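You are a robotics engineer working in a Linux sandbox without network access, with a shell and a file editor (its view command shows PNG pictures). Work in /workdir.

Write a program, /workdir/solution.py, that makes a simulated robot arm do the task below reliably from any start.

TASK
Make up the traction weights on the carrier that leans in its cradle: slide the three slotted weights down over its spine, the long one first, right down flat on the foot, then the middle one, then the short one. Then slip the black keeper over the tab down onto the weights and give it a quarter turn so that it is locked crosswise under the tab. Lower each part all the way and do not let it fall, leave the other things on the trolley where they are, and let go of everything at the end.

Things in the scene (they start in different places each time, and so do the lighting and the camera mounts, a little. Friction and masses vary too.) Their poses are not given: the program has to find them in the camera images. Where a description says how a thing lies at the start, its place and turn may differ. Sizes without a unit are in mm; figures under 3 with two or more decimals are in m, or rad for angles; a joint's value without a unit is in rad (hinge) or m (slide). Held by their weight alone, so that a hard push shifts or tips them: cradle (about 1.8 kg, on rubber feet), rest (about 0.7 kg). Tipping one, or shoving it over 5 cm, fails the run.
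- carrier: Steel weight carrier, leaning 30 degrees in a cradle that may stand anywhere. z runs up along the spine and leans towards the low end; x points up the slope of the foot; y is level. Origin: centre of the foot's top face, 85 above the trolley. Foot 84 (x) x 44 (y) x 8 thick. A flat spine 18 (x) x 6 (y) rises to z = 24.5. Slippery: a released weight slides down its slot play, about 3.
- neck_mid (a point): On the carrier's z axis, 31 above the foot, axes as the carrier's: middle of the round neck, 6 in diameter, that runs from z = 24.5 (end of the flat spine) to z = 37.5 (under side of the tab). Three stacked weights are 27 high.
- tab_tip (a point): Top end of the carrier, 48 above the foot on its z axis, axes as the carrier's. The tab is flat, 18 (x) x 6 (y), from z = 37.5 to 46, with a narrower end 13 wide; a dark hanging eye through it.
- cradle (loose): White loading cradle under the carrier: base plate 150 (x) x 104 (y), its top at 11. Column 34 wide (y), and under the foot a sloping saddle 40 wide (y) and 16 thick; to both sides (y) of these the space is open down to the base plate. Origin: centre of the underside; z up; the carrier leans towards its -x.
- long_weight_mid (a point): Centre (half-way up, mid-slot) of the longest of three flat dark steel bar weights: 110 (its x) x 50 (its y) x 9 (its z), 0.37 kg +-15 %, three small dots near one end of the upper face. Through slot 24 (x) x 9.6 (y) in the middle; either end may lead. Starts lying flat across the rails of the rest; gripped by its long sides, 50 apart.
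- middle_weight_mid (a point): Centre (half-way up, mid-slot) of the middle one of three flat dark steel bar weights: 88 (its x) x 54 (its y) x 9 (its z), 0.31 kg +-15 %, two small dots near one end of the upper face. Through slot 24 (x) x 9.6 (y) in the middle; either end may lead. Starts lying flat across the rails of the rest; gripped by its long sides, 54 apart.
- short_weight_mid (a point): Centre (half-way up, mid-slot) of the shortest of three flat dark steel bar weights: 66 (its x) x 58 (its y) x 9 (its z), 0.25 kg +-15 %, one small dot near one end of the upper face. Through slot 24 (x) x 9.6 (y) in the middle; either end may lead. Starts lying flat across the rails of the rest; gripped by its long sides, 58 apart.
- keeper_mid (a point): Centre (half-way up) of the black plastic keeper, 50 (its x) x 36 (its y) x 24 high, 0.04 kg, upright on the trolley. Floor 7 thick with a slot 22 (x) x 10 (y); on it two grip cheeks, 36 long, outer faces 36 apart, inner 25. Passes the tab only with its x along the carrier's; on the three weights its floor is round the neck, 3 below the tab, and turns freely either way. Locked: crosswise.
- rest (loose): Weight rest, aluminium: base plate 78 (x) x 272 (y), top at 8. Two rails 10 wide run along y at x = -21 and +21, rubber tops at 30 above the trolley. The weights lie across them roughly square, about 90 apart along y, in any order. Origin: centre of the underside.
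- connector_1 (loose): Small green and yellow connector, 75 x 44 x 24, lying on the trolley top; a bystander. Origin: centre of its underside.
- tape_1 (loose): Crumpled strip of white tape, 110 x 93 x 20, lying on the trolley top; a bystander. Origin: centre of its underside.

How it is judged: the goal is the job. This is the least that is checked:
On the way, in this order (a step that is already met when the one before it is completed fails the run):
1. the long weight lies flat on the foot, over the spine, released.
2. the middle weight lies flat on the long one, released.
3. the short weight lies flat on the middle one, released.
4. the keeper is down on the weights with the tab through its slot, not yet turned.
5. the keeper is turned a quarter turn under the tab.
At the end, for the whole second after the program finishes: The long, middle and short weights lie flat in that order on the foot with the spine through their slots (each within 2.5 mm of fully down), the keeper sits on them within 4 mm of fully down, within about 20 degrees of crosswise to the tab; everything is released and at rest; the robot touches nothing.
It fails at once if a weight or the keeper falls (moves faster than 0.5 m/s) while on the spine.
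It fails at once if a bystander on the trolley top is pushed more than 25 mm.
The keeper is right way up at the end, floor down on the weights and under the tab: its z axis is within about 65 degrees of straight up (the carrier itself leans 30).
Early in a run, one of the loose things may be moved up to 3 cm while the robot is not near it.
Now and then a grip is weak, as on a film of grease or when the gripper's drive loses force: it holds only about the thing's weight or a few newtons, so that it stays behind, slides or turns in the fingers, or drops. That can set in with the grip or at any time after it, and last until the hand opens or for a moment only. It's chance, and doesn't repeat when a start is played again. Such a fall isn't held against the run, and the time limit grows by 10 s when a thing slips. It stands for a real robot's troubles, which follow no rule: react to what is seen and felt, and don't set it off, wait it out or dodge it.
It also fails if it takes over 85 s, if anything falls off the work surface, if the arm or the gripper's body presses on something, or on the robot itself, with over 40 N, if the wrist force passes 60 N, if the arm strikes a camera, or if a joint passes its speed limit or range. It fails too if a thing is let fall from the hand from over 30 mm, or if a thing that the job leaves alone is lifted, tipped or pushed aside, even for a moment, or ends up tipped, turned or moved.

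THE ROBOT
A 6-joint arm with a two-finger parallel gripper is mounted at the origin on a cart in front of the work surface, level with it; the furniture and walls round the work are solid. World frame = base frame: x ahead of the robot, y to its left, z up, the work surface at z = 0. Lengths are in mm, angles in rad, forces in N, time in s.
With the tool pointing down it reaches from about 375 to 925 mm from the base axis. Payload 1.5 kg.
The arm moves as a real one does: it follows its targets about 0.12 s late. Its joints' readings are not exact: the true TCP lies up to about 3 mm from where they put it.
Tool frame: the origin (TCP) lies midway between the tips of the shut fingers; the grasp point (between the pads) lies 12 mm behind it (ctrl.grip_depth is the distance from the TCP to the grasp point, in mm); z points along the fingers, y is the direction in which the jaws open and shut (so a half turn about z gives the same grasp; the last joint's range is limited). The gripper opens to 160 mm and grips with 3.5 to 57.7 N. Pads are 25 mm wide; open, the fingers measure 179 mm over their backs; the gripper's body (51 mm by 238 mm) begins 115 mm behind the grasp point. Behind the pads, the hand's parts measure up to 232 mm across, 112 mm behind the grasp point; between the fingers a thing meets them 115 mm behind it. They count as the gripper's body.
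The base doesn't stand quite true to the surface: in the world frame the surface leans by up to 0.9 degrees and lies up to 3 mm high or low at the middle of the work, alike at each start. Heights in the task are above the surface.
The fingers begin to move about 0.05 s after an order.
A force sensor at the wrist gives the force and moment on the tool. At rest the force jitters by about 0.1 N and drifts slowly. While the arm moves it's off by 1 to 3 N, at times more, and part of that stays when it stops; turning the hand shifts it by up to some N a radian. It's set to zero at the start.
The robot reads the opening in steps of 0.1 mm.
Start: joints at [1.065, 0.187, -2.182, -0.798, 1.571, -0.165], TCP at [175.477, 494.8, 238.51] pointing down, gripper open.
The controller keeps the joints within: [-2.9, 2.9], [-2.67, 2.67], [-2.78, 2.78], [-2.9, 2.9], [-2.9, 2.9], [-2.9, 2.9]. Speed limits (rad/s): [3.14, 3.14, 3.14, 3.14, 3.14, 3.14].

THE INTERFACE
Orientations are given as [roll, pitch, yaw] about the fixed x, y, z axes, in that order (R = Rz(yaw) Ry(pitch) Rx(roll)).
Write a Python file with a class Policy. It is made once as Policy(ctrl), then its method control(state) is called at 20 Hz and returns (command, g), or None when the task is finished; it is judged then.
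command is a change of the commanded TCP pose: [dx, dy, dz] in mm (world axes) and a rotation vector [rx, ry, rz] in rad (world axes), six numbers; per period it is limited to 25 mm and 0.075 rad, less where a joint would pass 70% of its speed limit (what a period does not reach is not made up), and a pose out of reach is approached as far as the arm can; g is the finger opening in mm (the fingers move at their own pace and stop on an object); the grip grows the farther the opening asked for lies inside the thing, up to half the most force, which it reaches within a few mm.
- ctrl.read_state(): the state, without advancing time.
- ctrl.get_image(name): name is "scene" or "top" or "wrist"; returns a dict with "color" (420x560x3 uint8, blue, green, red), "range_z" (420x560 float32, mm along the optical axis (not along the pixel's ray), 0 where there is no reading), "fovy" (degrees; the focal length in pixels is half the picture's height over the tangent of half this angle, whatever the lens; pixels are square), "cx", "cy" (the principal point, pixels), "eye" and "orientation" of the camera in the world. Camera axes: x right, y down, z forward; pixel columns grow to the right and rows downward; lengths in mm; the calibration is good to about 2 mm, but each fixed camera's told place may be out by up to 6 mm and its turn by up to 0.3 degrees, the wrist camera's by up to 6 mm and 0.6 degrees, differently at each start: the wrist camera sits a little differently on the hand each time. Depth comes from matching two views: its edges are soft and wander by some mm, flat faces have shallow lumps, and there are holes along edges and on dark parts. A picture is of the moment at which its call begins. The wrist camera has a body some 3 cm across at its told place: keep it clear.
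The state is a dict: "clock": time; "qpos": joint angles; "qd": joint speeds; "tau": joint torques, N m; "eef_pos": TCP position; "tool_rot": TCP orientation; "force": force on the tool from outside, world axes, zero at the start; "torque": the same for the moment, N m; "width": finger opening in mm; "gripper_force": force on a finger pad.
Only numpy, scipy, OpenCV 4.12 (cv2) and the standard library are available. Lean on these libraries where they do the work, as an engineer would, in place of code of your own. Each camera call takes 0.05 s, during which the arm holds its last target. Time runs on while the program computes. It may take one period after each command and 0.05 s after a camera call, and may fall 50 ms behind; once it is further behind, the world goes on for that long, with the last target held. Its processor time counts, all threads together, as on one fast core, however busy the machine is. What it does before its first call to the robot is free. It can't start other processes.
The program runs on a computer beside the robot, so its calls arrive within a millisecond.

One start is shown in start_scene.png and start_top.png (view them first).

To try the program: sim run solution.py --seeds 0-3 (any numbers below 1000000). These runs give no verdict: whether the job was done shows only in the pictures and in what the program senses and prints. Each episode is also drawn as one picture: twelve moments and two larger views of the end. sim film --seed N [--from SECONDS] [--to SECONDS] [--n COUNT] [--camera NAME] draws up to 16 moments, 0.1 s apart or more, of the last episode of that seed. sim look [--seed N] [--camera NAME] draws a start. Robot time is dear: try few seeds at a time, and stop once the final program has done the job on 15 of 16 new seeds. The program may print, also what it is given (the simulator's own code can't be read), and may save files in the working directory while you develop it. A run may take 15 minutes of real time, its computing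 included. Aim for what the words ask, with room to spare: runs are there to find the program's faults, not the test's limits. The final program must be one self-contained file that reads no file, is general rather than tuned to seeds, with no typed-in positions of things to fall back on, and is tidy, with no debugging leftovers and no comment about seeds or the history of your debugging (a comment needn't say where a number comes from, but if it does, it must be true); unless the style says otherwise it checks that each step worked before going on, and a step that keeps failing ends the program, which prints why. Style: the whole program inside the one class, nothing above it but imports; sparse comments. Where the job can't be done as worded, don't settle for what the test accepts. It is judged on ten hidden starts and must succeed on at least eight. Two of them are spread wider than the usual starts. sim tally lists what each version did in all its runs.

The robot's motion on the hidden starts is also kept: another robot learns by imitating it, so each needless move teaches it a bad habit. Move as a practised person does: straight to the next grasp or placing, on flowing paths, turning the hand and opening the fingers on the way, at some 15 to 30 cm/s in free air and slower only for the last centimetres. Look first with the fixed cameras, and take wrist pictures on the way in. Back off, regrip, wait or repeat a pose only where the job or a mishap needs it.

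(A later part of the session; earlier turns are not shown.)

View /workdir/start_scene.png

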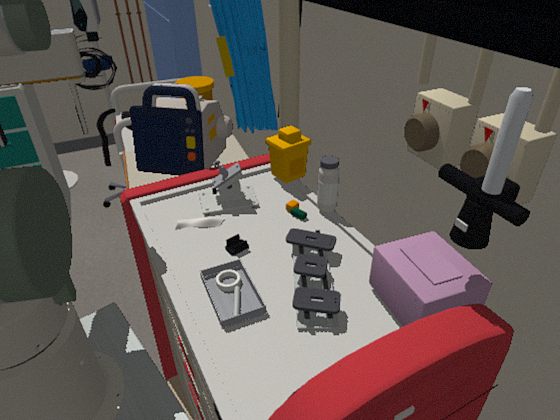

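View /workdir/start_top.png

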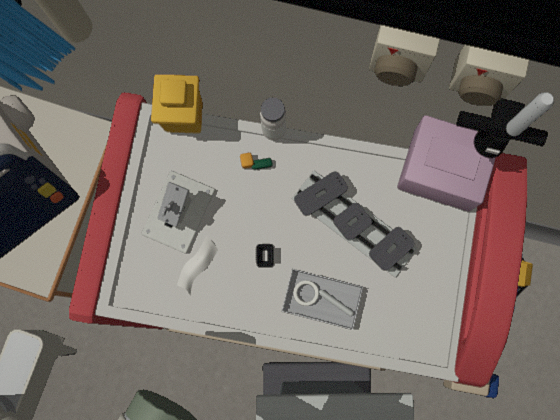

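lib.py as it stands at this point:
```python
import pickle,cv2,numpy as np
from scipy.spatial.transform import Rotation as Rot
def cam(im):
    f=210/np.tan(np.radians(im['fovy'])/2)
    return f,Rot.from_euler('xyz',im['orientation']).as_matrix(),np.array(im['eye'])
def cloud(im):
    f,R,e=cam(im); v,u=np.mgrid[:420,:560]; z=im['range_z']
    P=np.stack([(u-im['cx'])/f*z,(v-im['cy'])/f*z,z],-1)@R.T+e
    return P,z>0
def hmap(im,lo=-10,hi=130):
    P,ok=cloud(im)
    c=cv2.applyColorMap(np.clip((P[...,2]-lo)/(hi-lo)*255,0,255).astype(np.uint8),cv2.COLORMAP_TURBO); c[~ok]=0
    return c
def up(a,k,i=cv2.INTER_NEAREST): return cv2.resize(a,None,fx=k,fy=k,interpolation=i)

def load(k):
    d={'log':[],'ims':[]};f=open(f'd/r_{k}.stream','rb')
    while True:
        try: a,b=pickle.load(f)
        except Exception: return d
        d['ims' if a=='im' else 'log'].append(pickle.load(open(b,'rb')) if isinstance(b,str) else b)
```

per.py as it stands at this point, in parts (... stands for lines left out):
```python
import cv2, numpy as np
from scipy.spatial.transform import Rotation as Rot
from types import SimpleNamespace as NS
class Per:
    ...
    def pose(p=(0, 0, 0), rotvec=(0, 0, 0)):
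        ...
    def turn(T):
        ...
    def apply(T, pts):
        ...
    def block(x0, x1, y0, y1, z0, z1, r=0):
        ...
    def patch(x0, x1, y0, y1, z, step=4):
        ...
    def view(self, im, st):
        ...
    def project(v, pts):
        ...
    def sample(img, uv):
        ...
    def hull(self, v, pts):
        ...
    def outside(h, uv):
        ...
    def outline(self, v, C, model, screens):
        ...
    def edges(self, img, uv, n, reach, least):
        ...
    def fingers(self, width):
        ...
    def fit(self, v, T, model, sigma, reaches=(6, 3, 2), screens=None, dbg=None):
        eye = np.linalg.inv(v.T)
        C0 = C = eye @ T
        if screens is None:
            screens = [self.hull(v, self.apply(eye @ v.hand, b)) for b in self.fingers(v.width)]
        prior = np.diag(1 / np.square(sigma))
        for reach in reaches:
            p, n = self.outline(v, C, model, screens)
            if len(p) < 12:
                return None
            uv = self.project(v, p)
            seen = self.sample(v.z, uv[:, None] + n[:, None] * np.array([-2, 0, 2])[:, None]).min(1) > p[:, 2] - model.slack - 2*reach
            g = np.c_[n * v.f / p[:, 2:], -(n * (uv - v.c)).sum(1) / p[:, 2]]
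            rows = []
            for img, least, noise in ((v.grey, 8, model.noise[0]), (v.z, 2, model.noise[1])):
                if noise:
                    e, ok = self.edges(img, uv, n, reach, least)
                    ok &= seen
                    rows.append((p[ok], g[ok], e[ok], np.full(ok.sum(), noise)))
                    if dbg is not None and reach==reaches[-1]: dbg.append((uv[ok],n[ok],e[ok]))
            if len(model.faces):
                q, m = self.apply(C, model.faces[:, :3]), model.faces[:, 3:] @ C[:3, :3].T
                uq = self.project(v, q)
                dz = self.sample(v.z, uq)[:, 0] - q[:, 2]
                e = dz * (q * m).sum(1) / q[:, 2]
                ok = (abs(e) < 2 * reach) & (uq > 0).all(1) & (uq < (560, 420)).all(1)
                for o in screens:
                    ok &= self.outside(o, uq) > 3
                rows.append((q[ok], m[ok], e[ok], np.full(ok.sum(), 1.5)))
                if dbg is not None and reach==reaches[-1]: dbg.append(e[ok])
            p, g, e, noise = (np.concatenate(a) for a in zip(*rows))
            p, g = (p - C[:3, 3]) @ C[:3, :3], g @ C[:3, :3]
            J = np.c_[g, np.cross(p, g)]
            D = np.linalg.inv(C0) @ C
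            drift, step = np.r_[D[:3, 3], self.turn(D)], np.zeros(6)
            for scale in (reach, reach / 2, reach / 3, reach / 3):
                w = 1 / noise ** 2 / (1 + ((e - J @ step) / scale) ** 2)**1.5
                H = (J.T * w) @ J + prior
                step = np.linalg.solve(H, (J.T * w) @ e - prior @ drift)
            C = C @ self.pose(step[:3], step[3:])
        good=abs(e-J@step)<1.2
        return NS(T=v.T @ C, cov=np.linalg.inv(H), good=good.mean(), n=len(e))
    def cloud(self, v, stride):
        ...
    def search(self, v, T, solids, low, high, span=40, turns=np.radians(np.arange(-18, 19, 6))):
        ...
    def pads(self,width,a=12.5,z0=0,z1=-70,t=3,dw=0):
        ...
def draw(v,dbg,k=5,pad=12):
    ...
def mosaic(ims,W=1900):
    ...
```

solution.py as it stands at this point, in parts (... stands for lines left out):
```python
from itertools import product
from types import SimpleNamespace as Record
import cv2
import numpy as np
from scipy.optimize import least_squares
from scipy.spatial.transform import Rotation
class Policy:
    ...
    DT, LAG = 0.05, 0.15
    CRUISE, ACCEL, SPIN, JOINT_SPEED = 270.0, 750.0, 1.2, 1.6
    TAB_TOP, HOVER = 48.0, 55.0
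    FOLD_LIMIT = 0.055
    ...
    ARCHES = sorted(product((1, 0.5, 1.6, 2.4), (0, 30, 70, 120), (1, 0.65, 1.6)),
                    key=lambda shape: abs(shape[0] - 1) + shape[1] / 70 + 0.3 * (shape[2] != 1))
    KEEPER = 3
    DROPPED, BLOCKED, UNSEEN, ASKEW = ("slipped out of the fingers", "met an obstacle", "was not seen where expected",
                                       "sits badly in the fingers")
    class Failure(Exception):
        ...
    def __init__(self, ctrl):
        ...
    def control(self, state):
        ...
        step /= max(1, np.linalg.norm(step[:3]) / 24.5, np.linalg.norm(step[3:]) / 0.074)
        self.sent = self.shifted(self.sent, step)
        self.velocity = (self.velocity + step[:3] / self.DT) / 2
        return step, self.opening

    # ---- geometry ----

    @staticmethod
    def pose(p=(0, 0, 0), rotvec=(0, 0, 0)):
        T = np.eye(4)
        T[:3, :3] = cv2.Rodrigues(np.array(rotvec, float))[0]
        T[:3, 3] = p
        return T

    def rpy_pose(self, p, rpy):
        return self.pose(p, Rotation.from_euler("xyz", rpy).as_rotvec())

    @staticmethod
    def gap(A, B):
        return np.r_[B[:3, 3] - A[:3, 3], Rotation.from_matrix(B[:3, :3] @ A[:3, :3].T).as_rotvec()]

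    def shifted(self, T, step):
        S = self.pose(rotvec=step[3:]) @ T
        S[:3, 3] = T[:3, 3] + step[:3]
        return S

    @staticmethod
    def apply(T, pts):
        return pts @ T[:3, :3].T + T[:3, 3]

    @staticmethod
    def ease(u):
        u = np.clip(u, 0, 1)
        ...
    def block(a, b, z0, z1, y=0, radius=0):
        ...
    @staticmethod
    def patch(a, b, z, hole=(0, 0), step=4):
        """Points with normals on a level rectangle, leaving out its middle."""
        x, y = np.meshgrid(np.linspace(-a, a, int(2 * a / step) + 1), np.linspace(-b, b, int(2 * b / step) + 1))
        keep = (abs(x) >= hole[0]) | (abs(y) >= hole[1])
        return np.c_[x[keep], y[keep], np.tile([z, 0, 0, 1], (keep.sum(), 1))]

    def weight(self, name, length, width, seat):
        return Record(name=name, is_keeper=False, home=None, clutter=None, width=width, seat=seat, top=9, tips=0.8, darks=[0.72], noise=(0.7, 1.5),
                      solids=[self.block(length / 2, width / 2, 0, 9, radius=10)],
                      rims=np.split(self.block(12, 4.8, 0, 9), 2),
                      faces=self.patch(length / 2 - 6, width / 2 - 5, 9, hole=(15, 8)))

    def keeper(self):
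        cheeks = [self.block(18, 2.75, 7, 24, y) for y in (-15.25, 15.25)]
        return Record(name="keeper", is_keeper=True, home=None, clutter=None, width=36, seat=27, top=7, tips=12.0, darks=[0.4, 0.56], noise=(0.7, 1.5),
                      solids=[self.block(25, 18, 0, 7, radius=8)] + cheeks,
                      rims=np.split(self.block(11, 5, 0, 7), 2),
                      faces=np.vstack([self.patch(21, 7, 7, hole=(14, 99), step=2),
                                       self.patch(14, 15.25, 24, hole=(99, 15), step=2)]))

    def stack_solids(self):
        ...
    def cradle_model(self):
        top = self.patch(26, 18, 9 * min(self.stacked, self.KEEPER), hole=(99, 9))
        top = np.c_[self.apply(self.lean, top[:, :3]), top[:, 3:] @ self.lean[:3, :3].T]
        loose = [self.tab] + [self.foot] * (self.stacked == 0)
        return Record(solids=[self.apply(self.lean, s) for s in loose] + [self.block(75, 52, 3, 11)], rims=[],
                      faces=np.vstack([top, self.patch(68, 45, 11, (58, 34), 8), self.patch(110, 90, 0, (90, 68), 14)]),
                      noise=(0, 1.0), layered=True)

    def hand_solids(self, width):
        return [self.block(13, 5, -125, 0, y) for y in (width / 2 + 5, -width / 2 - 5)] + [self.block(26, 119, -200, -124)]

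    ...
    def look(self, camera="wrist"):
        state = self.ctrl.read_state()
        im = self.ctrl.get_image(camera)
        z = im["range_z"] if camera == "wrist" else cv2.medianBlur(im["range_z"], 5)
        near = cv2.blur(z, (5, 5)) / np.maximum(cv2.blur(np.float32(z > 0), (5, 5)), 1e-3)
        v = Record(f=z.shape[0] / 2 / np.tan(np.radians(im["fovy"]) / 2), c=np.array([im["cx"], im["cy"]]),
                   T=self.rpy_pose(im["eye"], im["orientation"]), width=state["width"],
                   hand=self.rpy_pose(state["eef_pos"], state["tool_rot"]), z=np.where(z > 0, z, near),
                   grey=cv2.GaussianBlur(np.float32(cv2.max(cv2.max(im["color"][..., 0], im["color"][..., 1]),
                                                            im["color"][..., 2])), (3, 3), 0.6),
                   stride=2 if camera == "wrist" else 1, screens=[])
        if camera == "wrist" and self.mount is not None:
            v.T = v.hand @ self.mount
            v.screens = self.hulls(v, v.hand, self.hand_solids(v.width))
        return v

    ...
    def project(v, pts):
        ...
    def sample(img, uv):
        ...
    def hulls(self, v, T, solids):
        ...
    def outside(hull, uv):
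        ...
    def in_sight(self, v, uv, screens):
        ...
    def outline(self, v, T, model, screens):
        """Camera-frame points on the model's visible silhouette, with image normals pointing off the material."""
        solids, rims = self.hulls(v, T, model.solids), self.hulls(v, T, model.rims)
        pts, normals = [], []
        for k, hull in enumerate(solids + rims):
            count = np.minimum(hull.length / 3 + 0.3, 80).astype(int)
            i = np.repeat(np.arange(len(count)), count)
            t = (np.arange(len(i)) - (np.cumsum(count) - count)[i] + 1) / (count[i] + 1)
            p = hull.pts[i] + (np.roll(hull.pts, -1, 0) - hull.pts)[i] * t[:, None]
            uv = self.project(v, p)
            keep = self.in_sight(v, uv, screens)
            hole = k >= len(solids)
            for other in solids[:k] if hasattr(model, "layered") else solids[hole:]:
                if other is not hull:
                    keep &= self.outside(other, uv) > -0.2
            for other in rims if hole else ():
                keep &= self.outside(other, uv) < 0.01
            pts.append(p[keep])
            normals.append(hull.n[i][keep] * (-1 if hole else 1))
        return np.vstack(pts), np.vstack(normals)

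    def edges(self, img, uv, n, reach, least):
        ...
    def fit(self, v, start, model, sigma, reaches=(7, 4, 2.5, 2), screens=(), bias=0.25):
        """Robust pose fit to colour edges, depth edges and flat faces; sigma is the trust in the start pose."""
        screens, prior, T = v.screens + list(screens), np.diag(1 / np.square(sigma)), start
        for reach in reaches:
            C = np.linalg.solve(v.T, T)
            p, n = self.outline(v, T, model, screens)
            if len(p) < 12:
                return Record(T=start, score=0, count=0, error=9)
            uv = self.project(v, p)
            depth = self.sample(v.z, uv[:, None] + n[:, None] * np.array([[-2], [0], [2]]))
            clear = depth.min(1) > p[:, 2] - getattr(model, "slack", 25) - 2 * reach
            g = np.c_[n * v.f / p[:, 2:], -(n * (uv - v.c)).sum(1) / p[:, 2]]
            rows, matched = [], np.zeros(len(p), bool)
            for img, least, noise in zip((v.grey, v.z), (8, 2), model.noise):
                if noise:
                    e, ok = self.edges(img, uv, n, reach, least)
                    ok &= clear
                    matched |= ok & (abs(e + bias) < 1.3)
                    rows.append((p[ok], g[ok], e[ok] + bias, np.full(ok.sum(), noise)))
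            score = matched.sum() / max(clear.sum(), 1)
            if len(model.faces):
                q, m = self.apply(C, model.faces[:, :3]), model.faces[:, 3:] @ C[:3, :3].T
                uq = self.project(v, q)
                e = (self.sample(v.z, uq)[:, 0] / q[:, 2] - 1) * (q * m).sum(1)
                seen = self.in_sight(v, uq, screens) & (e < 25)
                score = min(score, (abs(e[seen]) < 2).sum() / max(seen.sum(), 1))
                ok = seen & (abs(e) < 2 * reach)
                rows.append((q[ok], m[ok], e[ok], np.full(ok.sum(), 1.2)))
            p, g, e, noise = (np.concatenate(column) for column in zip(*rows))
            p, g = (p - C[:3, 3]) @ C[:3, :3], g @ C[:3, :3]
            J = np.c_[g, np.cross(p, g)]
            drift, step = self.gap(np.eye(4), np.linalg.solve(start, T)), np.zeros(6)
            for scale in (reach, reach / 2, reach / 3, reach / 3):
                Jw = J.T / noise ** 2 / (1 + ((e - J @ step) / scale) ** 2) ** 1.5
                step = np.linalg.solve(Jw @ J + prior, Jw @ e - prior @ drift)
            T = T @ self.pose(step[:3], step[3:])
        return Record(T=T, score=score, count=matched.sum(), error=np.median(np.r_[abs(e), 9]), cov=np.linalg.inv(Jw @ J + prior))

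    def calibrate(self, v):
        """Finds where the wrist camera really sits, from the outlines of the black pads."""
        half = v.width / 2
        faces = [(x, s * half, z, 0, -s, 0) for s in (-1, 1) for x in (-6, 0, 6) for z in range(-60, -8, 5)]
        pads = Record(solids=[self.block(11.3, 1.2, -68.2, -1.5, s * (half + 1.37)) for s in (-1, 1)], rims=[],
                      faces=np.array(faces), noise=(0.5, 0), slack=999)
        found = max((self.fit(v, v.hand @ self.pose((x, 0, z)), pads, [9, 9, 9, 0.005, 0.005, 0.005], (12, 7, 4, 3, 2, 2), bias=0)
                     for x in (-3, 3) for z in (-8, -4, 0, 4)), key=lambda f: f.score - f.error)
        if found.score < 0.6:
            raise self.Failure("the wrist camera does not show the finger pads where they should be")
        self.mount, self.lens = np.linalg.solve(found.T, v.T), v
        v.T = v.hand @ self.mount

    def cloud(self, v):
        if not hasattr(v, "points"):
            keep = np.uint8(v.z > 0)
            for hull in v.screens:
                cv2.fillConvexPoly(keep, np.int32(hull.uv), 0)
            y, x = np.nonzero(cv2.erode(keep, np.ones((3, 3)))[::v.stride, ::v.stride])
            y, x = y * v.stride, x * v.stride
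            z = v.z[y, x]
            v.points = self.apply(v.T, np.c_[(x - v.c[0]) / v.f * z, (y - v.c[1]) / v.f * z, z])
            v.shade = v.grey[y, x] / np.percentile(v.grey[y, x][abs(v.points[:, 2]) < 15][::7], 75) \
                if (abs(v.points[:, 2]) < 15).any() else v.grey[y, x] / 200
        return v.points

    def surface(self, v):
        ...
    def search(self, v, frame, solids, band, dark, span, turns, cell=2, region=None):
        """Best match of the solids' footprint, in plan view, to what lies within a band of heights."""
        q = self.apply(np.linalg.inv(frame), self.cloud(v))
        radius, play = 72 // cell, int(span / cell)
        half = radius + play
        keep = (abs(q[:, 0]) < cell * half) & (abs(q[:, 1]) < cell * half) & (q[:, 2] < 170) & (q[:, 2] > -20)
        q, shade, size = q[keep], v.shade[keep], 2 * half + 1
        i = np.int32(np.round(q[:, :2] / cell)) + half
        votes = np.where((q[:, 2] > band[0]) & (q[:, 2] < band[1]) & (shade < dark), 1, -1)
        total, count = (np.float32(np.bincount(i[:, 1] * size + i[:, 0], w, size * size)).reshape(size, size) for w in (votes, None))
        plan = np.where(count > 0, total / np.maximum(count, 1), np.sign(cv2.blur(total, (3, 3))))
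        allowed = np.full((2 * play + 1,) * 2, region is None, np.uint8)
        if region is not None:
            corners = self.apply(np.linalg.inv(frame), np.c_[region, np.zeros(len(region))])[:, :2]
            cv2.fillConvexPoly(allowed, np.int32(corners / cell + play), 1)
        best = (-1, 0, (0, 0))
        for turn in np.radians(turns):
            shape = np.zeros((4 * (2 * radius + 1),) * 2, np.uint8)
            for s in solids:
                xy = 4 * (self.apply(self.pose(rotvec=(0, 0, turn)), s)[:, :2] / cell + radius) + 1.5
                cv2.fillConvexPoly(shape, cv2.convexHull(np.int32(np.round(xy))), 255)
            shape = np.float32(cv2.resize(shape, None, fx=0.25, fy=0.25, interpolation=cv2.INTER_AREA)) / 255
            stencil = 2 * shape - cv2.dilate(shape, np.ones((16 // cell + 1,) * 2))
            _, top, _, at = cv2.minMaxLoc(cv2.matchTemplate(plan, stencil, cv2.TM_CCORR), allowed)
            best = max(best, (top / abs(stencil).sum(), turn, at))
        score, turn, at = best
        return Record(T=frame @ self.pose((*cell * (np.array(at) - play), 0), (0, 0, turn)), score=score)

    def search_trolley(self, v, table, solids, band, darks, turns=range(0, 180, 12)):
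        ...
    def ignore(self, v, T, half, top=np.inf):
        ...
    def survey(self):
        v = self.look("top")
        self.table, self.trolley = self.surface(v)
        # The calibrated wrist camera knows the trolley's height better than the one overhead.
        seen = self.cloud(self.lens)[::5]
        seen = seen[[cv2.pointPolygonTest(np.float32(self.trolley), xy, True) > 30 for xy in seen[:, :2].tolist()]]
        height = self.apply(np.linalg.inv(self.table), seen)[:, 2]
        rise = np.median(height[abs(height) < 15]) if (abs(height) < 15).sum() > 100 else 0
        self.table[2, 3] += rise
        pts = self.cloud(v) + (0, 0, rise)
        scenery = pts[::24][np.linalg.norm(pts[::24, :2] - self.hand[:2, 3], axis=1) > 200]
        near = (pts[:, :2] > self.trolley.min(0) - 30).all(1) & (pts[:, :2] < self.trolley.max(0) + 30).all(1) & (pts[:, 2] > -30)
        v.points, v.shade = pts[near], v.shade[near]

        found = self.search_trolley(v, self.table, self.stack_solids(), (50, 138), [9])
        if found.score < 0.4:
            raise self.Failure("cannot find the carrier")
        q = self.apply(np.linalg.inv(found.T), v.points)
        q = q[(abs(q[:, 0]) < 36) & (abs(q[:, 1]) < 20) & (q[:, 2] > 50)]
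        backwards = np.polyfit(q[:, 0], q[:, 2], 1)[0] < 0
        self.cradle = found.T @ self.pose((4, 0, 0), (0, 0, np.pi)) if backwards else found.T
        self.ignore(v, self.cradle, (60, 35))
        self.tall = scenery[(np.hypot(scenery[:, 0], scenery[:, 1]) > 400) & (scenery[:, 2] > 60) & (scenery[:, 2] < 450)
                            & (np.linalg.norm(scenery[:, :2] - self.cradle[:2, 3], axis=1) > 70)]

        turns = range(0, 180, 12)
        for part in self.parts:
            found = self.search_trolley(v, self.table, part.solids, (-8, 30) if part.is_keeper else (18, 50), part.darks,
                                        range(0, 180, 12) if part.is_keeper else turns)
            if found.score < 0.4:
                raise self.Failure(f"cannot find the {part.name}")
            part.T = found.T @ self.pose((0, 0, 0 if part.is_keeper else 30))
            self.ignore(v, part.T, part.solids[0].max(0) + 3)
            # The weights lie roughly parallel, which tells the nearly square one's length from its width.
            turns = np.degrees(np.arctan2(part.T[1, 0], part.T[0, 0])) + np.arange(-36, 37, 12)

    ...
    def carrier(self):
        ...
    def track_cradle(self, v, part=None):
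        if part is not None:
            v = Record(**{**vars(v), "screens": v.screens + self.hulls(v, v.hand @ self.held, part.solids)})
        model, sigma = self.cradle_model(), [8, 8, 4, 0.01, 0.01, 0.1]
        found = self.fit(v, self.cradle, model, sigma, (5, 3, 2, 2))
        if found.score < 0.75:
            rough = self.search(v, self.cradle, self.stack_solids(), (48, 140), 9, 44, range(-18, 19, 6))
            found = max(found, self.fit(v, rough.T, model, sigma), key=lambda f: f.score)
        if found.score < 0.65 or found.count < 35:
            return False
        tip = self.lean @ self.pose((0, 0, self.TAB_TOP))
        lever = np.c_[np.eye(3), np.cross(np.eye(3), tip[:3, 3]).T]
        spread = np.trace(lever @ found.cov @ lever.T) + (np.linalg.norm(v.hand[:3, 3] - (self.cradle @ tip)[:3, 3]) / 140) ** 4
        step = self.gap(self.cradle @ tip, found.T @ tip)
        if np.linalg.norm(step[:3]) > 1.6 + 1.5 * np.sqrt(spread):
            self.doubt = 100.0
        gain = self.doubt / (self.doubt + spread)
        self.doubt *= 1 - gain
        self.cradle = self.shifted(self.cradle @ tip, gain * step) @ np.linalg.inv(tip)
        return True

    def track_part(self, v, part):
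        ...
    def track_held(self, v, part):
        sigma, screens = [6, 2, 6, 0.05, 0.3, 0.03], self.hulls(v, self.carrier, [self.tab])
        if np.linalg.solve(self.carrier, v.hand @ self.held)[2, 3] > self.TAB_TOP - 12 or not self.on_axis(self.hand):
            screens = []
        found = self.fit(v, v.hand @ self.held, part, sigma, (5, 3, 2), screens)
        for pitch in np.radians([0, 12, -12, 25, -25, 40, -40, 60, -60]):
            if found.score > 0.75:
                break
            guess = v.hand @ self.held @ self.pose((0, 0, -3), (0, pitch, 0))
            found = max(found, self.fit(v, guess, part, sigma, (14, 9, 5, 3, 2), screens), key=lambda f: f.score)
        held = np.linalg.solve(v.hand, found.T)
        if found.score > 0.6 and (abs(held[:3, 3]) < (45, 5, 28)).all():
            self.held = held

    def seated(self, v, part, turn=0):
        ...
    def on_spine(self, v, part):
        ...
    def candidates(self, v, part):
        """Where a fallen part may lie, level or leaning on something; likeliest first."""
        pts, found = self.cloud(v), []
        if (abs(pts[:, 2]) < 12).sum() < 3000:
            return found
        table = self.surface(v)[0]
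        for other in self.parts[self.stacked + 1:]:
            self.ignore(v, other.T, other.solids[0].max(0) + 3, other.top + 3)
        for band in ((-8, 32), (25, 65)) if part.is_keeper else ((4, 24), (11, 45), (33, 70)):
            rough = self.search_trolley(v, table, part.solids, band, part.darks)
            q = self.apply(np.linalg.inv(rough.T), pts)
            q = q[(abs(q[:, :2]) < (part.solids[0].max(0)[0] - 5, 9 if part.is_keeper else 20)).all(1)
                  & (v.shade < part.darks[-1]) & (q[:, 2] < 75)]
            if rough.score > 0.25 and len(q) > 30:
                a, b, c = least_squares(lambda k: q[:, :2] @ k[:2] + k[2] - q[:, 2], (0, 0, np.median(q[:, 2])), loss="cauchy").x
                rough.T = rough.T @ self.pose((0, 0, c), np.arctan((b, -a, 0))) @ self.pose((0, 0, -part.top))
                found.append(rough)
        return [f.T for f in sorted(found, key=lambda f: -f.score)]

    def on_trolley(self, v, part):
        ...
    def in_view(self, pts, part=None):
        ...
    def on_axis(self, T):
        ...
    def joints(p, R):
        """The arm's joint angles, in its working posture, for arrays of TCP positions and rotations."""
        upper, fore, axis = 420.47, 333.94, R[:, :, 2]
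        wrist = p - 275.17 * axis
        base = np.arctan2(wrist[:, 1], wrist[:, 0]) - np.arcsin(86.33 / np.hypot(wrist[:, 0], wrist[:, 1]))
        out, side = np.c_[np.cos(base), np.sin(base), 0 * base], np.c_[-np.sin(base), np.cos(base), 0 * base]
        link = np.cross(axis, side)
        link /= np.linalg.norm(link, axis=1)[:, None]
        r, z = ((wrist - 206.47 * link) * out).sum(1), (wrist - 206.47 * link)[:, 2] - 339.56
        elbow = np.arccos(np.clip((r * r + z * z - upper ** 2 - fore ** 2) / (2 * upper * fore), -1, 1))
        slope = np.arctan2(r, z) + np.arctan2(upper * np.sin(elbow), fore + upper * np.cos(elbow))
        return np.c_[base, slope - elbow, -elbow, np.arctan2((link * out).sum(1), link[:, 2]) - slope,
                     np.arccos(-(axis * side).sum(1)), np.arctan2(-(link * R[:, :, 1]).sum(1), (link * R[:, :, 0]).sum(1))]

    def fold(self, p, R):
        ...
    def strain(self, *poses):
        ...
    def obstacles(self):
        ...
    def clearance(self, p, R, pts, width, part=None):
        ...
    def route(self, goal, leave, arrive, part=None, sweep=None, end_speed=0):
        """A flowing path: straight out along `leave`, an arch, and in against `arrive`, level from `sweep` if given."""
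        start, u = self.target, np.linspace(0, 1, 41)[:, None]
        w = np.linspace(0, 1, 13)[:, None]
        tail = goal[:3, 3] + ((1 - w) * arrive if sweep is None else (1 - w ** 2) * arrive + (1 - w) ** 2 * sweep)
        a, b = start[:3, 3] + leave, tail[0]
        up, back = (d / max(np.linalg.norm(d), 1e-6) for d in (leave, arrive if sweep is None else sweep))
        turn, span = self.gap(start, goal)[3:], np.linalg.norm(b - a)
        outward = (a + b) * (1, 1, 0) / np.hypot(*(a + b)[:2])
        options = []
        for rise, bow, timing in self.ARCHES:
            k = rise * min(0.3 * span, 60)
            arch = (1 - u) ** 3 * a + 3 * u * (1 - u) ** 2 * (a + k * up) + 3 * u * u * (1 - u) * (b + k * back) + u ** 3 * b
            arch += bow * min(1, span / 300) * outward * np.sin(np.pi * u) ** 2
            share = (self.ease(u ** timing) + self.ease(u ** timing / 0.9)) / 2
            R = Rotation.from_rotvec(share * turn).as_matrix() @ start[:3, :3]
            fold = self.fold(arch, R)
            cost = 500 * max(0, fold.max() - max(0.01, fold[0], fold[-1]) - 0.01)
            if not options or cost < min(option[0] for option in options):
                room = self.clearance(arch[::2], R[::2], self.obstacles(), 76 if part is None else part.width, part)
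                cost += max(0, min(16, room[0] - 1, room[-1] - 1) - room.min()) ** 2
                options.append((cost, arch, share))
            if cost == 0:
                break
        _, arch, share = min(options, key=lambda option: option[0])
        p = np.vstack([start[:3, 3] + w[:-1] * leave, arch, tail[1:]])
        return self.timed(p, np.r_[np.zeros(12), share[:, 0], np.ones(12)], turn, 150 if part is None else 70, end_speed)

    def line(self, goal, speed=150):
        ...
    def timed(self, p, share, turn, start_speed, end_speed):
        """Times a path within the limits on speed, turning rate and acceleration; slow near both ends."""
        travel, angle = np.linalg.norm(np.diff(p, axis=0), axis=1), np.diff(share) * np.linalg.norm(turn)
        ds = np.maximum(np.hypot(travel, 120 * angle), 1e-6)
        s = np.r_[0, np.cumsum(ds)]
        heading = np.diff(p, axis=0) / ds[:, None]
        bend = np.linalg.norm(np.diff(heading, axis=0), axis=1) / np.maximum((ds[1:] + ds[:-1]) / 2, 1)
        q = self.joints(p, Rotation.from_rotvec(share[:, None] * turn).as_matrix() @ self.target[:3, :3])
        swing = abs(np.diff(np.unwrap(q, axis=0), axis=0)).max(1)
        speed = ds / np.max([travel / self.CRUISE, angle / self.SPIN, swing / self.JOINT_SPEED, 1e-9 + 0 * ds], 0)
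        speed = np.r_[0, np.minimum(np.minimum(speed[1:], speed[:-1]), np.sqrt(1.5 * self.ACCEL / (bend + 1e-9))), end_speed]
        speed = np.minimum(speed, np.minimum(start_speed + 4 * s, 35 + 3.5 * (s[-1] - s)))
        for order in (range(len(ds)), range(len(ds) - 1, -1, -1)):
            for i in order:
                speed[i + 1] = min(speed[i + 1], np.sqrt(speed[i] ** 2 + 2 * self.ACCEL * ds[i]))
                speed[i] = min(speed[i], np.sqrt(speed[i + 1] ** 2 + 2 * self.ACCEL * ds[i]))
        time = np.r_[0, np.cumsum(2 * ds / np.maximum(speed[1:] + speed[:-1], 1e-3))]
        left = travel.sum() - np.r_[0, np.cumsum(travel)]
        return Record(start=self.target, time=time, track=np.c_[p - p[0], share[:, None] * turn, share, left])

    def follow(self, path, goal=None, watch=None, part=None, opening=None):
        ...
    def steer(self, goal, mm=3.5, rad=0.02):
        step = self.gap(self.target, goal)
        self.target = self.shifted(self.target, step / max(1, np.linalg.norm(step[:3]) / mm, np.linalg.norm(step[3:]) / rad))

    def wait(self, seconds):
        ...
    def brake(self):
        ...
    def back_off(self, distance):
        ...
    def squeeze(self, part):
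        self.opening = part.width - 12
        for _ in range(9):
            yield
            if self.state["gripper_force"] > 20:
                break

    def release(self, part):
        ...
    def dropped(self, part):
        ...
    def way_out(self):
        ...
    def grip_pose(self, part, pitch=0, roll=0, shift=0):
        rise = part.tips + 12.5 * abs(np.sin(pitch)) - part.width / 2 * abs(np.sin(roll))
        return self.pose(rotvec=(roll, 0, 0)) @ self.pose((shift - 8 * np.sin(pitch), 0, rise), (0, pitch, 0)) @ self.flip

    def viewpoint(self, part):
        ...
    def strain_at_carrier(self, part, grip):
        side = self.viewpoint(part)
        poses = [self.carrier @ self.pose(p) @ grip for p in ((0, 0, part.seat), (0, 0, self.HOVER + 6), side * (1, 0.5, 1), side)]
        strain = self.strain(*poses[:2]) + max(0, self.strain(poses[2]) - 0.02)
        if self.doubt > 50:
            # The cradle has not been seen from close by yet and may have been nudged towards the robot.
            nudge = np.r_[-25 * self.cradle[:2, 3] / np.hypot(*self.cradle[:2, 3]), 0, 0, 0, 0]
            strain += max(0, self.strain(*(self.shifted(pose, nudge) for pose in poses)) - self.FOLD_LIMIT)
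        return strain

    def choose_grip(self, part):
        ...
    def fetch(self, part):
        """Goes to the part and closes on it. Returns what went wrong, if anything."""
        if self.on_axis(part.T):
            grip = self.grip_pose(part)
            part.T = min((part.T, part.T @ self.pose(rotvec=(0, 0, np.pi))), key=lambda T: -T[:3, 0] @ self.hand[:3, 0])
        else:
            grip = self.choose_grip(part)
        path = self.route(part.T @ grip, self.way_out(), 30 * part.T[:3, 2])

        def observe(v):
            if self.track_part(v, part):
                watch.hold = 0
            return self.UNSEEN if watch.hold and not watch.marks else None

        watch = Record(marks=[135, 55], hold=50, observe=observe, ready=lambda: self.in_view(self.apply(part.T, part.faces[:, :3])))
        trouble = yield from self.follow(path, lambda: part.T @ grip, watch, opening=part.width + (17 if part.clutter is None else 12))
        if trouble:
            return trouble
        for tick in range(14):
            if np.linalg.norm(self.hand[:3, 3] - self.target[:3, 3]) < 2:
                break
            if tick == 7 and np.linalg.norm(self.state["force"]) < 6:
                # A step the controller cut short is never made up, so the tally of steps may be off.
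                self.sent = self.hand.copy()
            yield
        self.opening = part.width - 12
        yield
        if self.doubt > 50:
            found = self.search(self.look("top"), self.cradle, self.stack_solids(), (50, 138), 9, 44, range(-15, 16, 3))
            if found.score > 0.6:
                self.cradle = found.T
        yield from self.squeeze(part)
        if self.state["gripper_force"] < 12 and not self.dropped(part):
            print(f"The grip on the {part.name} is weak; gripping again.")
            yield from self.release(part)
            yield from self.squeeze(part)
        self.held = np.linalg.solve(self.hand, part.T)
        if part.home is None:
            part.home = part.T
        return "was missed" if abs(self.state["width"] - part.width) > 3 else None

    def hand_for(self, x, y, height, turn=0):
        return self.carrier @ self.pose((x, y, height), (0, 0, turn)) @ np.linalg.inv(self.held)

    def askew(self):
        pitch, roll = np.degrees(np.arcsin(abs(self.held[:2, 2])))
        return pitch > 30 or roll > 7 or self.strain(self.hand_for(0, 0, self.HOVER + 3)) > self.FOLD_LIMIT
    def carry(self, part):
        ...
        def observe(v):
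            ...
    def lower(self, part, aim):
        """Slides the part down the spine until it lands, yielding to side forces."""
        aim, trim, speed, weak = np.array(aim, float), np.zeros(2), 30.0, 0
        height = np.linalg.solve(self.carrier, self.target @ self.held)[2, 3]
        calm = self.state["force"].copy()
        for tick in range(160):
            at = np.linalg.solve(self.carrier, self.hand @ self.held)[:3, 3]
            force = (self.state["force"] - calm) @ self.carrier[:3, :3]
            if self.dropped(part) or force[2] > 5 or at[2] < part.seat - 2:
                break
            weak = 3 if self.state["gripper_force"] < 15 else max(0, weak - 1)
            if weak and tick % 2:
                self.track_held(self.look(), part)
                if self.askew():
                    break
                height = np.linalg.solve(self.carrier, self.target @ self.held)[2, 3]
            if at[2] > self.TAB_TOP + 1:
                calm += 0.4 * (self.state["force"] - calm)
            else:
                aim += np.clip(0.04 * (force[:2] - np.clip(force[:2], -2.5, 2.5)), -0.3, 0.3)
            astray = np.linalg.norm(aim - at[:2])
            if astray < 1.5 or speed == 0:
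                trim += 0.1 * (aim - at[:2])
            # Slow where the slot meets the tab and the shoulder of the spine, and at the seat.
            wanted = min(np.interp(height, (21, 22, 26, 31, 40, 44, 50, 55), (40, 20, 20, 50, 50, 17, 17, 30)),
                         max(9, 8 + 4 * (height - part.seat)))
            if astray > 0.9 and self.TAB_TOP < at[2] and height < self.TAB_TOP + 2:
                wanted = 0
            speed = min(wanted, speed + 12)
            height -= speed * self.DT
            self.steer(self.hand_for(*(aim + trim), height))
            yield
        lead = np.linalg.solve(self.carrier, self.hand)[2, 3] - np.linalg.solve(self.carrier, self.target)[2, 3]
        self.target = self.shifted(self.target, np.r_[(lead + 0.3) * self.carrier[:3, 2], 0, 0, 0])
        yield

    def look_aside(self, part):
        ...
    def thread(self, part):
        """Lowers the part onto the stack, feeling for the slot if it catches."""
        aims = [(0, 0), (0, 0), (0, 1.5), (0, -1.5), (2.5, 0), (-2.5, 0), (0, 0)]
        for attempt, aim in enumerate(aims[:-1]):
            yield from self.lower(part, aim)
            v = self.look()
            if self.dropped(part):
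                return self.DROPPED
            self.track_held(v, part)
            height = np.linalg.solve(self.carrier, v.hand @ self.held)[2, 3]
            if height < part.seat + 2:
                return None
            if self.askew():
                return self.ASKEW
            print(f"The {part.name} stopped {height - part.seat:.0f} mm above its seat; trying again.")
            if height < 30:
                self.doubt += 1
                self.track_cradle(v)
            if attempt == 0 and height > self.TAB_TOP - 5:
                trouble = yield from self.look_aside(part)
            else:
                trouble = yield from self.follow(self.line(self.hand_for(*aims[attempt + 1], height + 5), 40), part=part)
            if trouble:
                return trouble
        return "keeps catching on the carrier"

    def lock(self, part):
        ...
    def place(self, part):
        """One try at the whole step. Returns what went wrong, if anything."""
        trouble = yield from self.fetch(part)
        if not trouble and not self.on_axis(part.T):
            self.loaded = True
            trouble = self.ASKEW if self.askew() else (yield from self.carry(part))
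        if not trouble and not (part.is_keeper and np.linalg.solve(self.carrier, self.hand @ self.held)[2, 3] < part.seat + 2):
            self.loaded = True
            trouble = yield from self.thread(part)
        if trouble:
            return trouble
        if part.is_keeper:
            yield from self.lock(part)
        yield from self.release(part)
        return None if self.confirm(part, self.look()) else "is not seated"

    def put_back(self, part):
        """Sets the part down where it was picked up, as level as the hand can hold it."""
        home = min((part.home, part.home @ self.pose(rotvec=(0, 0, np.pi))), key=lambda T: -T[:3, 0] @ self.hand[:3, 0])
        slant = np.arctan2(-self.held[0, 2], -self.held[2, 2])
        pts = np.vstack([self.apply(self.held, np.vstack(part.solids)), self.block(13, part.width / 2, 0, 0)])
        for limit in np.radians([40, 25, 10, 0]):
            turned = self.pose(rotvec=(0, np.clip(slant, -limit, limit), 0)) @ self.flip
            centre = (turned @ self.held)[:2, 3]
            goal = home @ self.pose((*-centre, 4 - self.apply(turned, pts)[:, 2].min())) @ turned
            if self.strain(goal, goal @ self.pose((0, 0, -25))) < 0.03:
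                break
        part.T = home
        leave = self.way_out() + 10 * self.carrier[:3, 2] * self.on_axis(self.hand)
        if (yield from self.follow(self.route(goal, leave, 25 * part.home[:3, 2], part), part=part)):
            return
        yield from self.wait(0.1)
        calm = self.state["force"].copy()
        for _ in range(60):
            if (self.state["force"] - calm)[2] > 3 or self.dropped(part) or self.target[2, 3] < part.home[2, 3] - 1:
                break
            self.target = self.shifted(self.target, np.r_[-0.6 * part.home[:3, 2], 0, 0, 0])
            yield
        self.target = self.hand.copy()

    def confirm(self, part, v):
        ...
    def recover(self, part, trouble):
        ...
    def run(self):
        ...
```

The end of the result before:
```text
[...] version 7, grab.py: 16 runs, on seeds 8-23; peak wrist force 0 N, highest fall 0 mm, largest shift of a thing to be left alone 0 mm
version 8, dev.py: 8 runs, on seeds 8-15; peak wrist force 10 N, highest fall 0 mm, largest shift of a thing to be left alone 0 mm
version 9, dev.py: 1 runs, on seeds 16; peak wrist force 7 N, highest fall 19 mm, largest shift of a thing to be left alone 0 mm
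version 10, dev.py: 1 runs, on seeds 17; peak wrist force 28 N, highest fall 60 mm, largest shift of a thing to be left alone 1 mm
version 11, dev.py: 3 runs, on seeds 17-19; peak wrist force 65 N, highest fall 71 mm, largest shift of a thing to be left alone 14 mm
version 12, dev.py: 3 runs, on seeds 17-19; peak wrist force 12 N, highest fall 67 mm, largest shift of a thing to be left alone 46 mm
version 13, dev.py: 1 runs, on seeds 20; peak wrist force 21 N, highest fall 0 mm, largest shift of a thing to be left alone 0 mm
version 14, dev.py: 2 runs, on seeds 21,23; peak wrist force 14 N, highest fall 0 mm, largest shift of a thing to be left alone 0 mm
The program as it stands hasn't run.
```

```bash
cd /workdir && ls -t d/r_*.stream | head -6; python3 - <<'E'
from lib import *
import glob,os
np.set_printoptions(suppress=True,precision=4,linewidth=190)
for f in sorted(glob.glob('d/r_*.stream'),key=os.path.getmtime)[-6:]:
    d=load(f.split('_')[1].split('.')[0])
    st=d['log'][0][0]; print(st['clock'],st['eef_pos'],st['tool_rot'],st['qpos'])
    st,T,_,_=d['log'][-1]
    # residual at rest
    r=[T[:3,3]-s['eef_pos'] for s,T,_,_ in d['log'] if np.abs(s['qd']).max()<0.005]
    print('   rest resid',np.median(r,0) if r else None,len(r))
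E
```

```text
d/r_299978.stream
d/r_315750.stream
d/r_323075.stream
d/r_287544.stream
d/r_298095.stream
d/r_313372.stream
0.0 [172.5515 489.735  233.7159] [-3.1391  0.0138  1.2301] [ 1.0649  0.1871 -2.1897 -0.7919  1.571  -0.1652]
   rest resid [-0.2089  0.4716  3.2419] 9
0.0 [172.5529 489.7353 233.7169] [-3.1391  0.0138  1.2301] [ 1.0649  0.1871 -2.1897 -0.7919  1.571  -0.1652]
   rest resid [-0.0261  0.0702  3.2669] 12
0.0 [172.5514 489.7365 233.7175] [-3.1391  0.0138  1.2301] [ 1.0649  0.1871 -2.1897 -0.7919  1.571  -0.1652]
   rest resid [-0.0452 -0.0635  1.1612] 16
0.0 [172.5527 489.7362 233.7172] [-3.1391  0.0138  1.2301] [ 1.0649  0.1871 -2.1897 -0.7919  1.571  -0.1652]
   rest resid [-0.0642  0.1422  3.3945] 15
0.0 [172.5514 489.7371 233.718 ] [-3.1391  0.0138  1.2301] [ 1.0649  0.1871 -2.1897 -0.7919  1.571  -0.1652]
   rest resid [-0.6264  0.2206  1.6551] 16
0.0 [172.5514 489.7368 233.7175] [-3.1391  0.0138  1.2301] [ 1.0649  0.1871 -2.1897 -0.7919  1.571  -0.1652]
   rest resid [-0.2192 -0.0514  1.6371] 17
```

```bash
cd /workdir && cp solution.py sol_bak15.py && python3 - <<'E'
s=open('solution.py').read()
def rep(a,b):
    global s
    assert s.count(a)==1,(s.count(a),a)
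    s=s.replace(a,b)
rep('''    def weight(self, name, length, width, seat):
        return Record(name=name, is_keeper=False, home=None, clutter=None, width=width, seat=seat, top=9, tips=0.8, darks=[0.72], noise=(0.7, 1.5),
                      solids=[self.block(length / 2, width / 2, 0, 9, radius=10)],
                      rims=np.split(self.block(12, 4.8, 0, 9), 2),
                      faces=self.patch(length / 2 - 6, width / 2 - 5, 9, hole=(15, 8)))
''','''    @staticmethod
    def model(solids, faces, rims=(), noise=(0.7, 1.5), layered=False, slack=25, **more):
        """Convex solids, flat faces and hole rims to fit; noise is that of colour and depth edges (0: not used)."""
        return Record(solids=solids, faces=faces, rims=rims, noise=noise, layered=layered, slack=slack, **more)

    def weight(self, name, length, width, seat):
        return self.model([self.block(length / 2, width / 2, 0, 9, radius=10)],
                          self.patch(length / 2 - 6, width / 2 - 5, 9, hole=(15, 8)),
                          np.split(self.block(12, 4.8, 0, 9), 2), name=name, is_keeper=False, width=width,
                          seat=seat, top=9, tips=0.8, darks=[0.72], home=None, clutter=None)
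''')
rep('''        return Record(name="keeper", is_keeper=True, home=None, clutter=None, width=36, seat=27, top=7, tips=12.0, darks=[0.4, 0.56], noise=(0.7, 1.5),
                      solids=[self.block(25, 18, 0, 7, radius=8)] + cheeks,
                      rims=np.split(self.block(11, 5, 0, 7), 2),
                      faces=np.vstack([self.patch(21, 7, 7, hole=(14, 99), step=2),
                                       self.patch(14, 15.25, 24, hole=(99, 15), step=2)]))
''','''        faces = [self.patch(21, 7, 7, hole=(14, 99), step=2), self.patch(14, 15.25, 24, hole=(99, 15), step=2)]
        return self.model([self.block(25, 18, 0, 7, radius=8)] + cheeks, np.vstack(faces),
                          np.split(self.block(11, 5, 0, 7), 2), name="keeper", is_keeper=True, width=36,
                          seat=27, top=7, tips=12.0, darks=[0.4, 0.56], home=None, clutter=None)
''')
rep('''        return Record(solids=[self.apply(self.lean, s) for s in loose] + [self.block(75, 52, 3, 11)], rims=[],
                      faces=np.vstack([top, self.patch(68, 45, 11, (58, 34), 8), self.patch(110, 90, 0, (90, 68), 14)]),
                      noise=(0, 1.0), layered=True)
''','''        faces = [top, self.patch(68, 45, 11, (58, 34), 8), self.patch(110, 90, 0, (90, 68), 14)]
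        return self.model([self.apply(self.lean, s) for s in loose] + [self.block(75, 52, 3, 11)], np.vstack(faces),
                          noise=(0, 1.0), layered=True)
''')
rep('''        return [self.block(13, 5, -125, 0, y) for y in (width / 2 + 5, -width / 2 - 5)] + [self.block(26, 119, -200, -124)]
''','''        fingers = [self.block(13, 5, -125, 0, y) for y in (width / 2 + 5, -width / 2 - 5)]
        return fingers + [self.block(26, 119, -200, -124)]
''')
rep('if hasattr(model, "layered") else','if model.layered else')
rep('getattr(model, "slack", 25)','model.slack')
rep('''        return Record(T=T, score=score, count=matched.sum(), error=np.median(np.r_[abs(e), 9]), cov=np.linalg.inv(Jw @ J + prior))
''','''        return Record(T=T, score=score, count=matched.sum(), error=np.median(np.r_[abs(e), 9]),
                      cov=np.linalg.inv(Jw @ J + prior))
''')
rep('''        pads = Record(solids=[self.block(11.3, 1.2, -68.2, -1.5, s * (half + 1.37)) for s in (-1, 1)], rims=[],
                      faces=np.array(faces), noise=(0.5, 0), slack=999)
        found = max((self.fit(v, v.hand @ self.pose((x, 0, z)), pads, [9, 9, 9, 0.005, 0.005, 0.005], (12, 7, 4, 3, 2, 2), bias=0)
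''','''        pads = self.model([self.block(11.3, 1.2, -68.2, -1.5, s * (half + 1.37)) for s in (-1, 1)], np.array(faces),
                          noise=(0.5, 0), slack=999)
        sigma = [9, 9, 9, 0.005, 0.005, 0.005]
        found = max((self.fit(v, v.hand @ self.pose((x, 0, z)), pads, sigma, (12, 7, 4, 3, 2, 2), bias=0)
''')
rep('''stride=2 if camera == "wrist" else 1, screens=[])''','''stride=2 if camera == "wrist" else 1, screens=[], points=None)''')
rep('''        if not hasattr(v, "points"):
''','''        """World points of a picture; also notes their brightness relative to the trolley top."""
        if v.points is None:
''')
rep('''            v.shade = v.grey[y, x] / np.percentile(v.grey[y, x][abs(v.points[:, 2]) < 15][::7], 75) \\
                if (abs(v.points[:, 2]) < 15).any() else v.grey[y, x] / 200
''','''            ground = v.grey[y, x][abs(v.points[:, 2]) < 15][::7]
            v.shade = v.grey[y, x] / (np.percentile(ground, 75) if len(ground) else 200)
''')
rep('''        total, count = (np.float32(np.bincount(i[:, 1] * size + i[:, 0], w, size * size)).reshape(size, size) for w in (votes, None))
''','''        total, count = (np.float32(np.bincount(i[:, 1] * size + i[:, 0], w, size * size)).reshape(size, size)
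                        for w in (votes, None))
''')
rep('''        near = (pts[:, :2] > self.trolley.min(0) - 30).all(1) & (pts[:, :2] < self.trolley.max(0) + 30).all(1) & (pts[:, 2] > -30)
''','''        near = (pts > (*self.trolley.min(0) - 30, -30)).all(1) & (pts[:, :2] < self.trolley.max(0) + 30).all(1)
''')
rep('''        self.tall = scenery[(np.hypot(scenery[:, 0], scenery[:, 1]) > 400) & (scenery[:, 2] > 60) & (scenery[:, 2] < 450)
                            & (np.linalg.norm(scenery[:, :2] - self.cradle[:2, 3], axis=1) > 70)]
''','''        x, y, z = scenery.T
        self.tall = scenery[(np.hypot(x, y) > 400) & (z > 60) & (z < 450)
                            & (np.hypot(x - self.cradle[0, 3], y - self.cradle[1, 3]) > 70)]
''')
rep('''            found = self.search_trolley(v, self.table, part.solids, (-8, 30) if part.is_keeper else (18, 50), part.darks,
                                        range(0, 180, 12) if part.is_keeper else turns)
''','''            if part.is_keeper:
                found = self.search_trolley(v, self.table, part.solids, (-8, 30), part.darks)
            else:
                found = self.search_trolley(v, self.table, part.solids, (18, 50), part.darks, turns)
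''')
rep('''        spread = np.trace(lever @ found.cov @ lever.T) + (np.linalg.norm(v.hand[:3, 3] - (self.cradle @ tip)[:3, 3]) / 140) ** 4
''','''        distance = np.linalg.norm(v.hand[:3, 3] - (self.cradle @ tip)[:3, 3])
        spread = np.trace(lever @ found.cov @ lever.T) + (distance / 140) ** 4
''')
rep('''                a, b, c = least_squares(lambda k: q[:, :2] @ k[:2] + k[2] - q[:, 2], (0, 0, np.median(q[:, 2])), loss="cauchy").x
''','''                a, b, c = least_squares(lambda k: q[:, :2] @ k[:2] + k[2] - q[:, 2], (0, 0, np.median(q[:, 2])),
                                        loss="cauchy").x
''')
rep('''        return np.c_[base, slope - elbow, -elbow, np.arctan2((link * out).sum(1), link[:, 2]) - slope,
                     np.arccos(-(axis * side).sum(1)), np.arctan2(-(link * R[:, :, 1]).sum(1), (link * R[:, :, 0]).sum(1))]
''','''        twist = np.arctan2(-(link * R[:, :, 1]).sum(1), (link * R[:, :, 0]).sum(1))
        return np.c_[base, slope - elbow, -elbow, np.arctan2((link * out).sum(1), link[:, 2]) - slope,
                     np.arccos(-(axis * side).sum(1)), twist]
''')
rep('''            arch = (1 - u) ** 3 * a + 3 * u * (1 - u) ** 2 * (a + k * up) + 3 * u * u * (1 - u) * (b + k * back) + u ** 3 * b
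''','''            arch = (1 - u) ** 3 * a + 3 * u * (1 - u) * ((1 - u) * (a + k * up) + u * (b + k * back)) + u ** 3 * b
''')
rep('''        speed = np.r_[0, np.minimum(np.minimum(speed[1:], speed[:-1]), np.sqrt(1.5 * self.ACCEL / (bend + 1e-9))), end_speed]
''','''        speed = np.r_[0, np.min([speed[1:], speed[:-1], np.sqrt(1.5 * self.ACCEL / (bend + 1e-9))], 0), end_speed]
''')
rep('''        self.target = self.shifted(self.target, step / max(1, np.linalg.norm(step[:3]) / mm, np.linalg.norm(step[3:]) / rad))
''','''        step /= max(1, np.linalg.norm(step[:3]) / mm, np.linalg.norm(step[3:]) / rad)
        self.target = self.shifted(self.target, step)
''')
rep('''        return self.pose(rotvec=(roll, 0, 0)) @ self.pose((shift - 8 * np.sin(pitch), 0, rise), (0, pitch, 0)) @ self.flip
''','''        pitched = self.pose((shift - 8 * np.sin(pitch), 0, rise), (0, pitch, 0))
        return self.pose(rotvec=(roll, 0, 0)) @ pitched @ self.flip
''')
rep('''        poses = [self.carrier @ self.pose(p) @ grip for p in ((0, 0, part.seat), (0, 0, self.HOVER + 6), side * (1, 0.5, 1), side)]
''','''        stations = (0, 0, part.seat), (0, 0, self.HOVER + 6), side * (1, 0.5, 1), side
        poses = [self.carrier @ self.pose(p) @ grip for p in stations]
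''')
rep('''        watch = Record(marks=[135, 55], hold=50, observe=observe, ready=lambda: self.in_view(self.apply(part.T, part.faces[:, :3])))
        trouble = yield from self.follow(path, lambda: part.T @ grip, watch, opening=part.width + (17 if part.clutter is None else 12))
''','''        watch = Record(marks=[135, 55], hold=50, observe=observe,
                       ready=lambda: self.in_view(self.apply(part.T, part.faces[:, :3])))
        opening = part.width + (17 if part.clutter is None else 12)
        trouble = yield from self.follow(path, lambda: part.T @ grip, watch, opening=opening)
''')
rep('''        self.opening = part.width - 12
        yield
        if self.doubt > 50:
            found = self.search(self.look("top"), self.cradle, self.stack_solids(), (50, 138), 9, 44, range(-15, 16, 3))
''','''        self.opening = part.width - 12
        yield
        if self.doubt > 50:
            # While the fingers close, see whether the cradle has been moved.
            found = self.search(self.look("top"), self.cradle, self.stack_solids(), (50, 138), 9, 44, range(-15, 16, 3))
''')
rep('''        if not trouble and not (part.is_keeper and np.linalg.solve(self.carrier, self.hand @ self.held)[2, 3] < part.seat + 2):
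''','''        if not trouble and not (part.is_keeper and self.load_height(self.hand) < part.seat + 2):
''')
rep('''    def hand_for(self''','''    def load_height(self, hand):
        return np.linalg.solve(self.carrier, hand @ self.held)[2, 3]

    def hand_for(self''')
s=s.replace('np.linalg.solve(self.carrier, v.hand @ self.held)[2, 3]','self.load_height(v.hand)').replace('np.linalg.solve(self.carrier, self.target @ self.held)[2, 3]','self.load_height(self.target)')
rep('''        if (yield from self.follow(self.route(goal, leave, 25 * part.home[:3, 2], part), part=part)):
            return
''','''        trouble = yield from self.follow(self.route(goal, leave, 25 * part.home[:3, 2], part), part=part)
        if trouble == self.BLOCKED and np.linalg.norm(self.hand[:3, 3] - goal[:3, 3]) > 20:
            yield from self.back_off(5)
            raise self.Failure(f"the way to set the {part.name} down is blocked")
        if trouble:
            self.target = self.hand.copy()
            return
''')
open('solution.py','w').write(s)
E
awk 'length>120{print FILENAME": "FNR": "length": "$0}' solution.py; grep -n "def load_height" -A2 solution.py; python3 -m pyflakes solution.py 2>&1 | head
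```

```text
solution.py: 577: 121:         return self.timed(p, np.r_[np.zeros(12), share[:, 0], np.ones(12)], turn, 150 if part is None else 70, end_speed)
solution.py: 713: 123:             base = 2 * abs(pitch) + 40 * self.strain_at_carrier(part, self.grip_pose(part, pitch)) * (0.2 if fallen else 1)
solution.py: 787: 121:         path = self.route(self.hand_for(0, 0, self.HOVER), self.way_out(), (12 if unsure else 5) * axis, part, sweep, 30)
solution.py: 848: 121:             if (yield from self.follow(self.route(aside, self.way_out(), np.zeros(3), part), part=part)) == self.DROPPED:
solution.py: 882: 121:                 trouble = yield from self.follow(self.line(self.hand_for(*aims[attempt + 1], height + 5), 40), part=part)
773:    def load_height(self, hand):
774-        return np.linalg.solve(self.carrier, hand @ self.held)[2, 3]
775-
```

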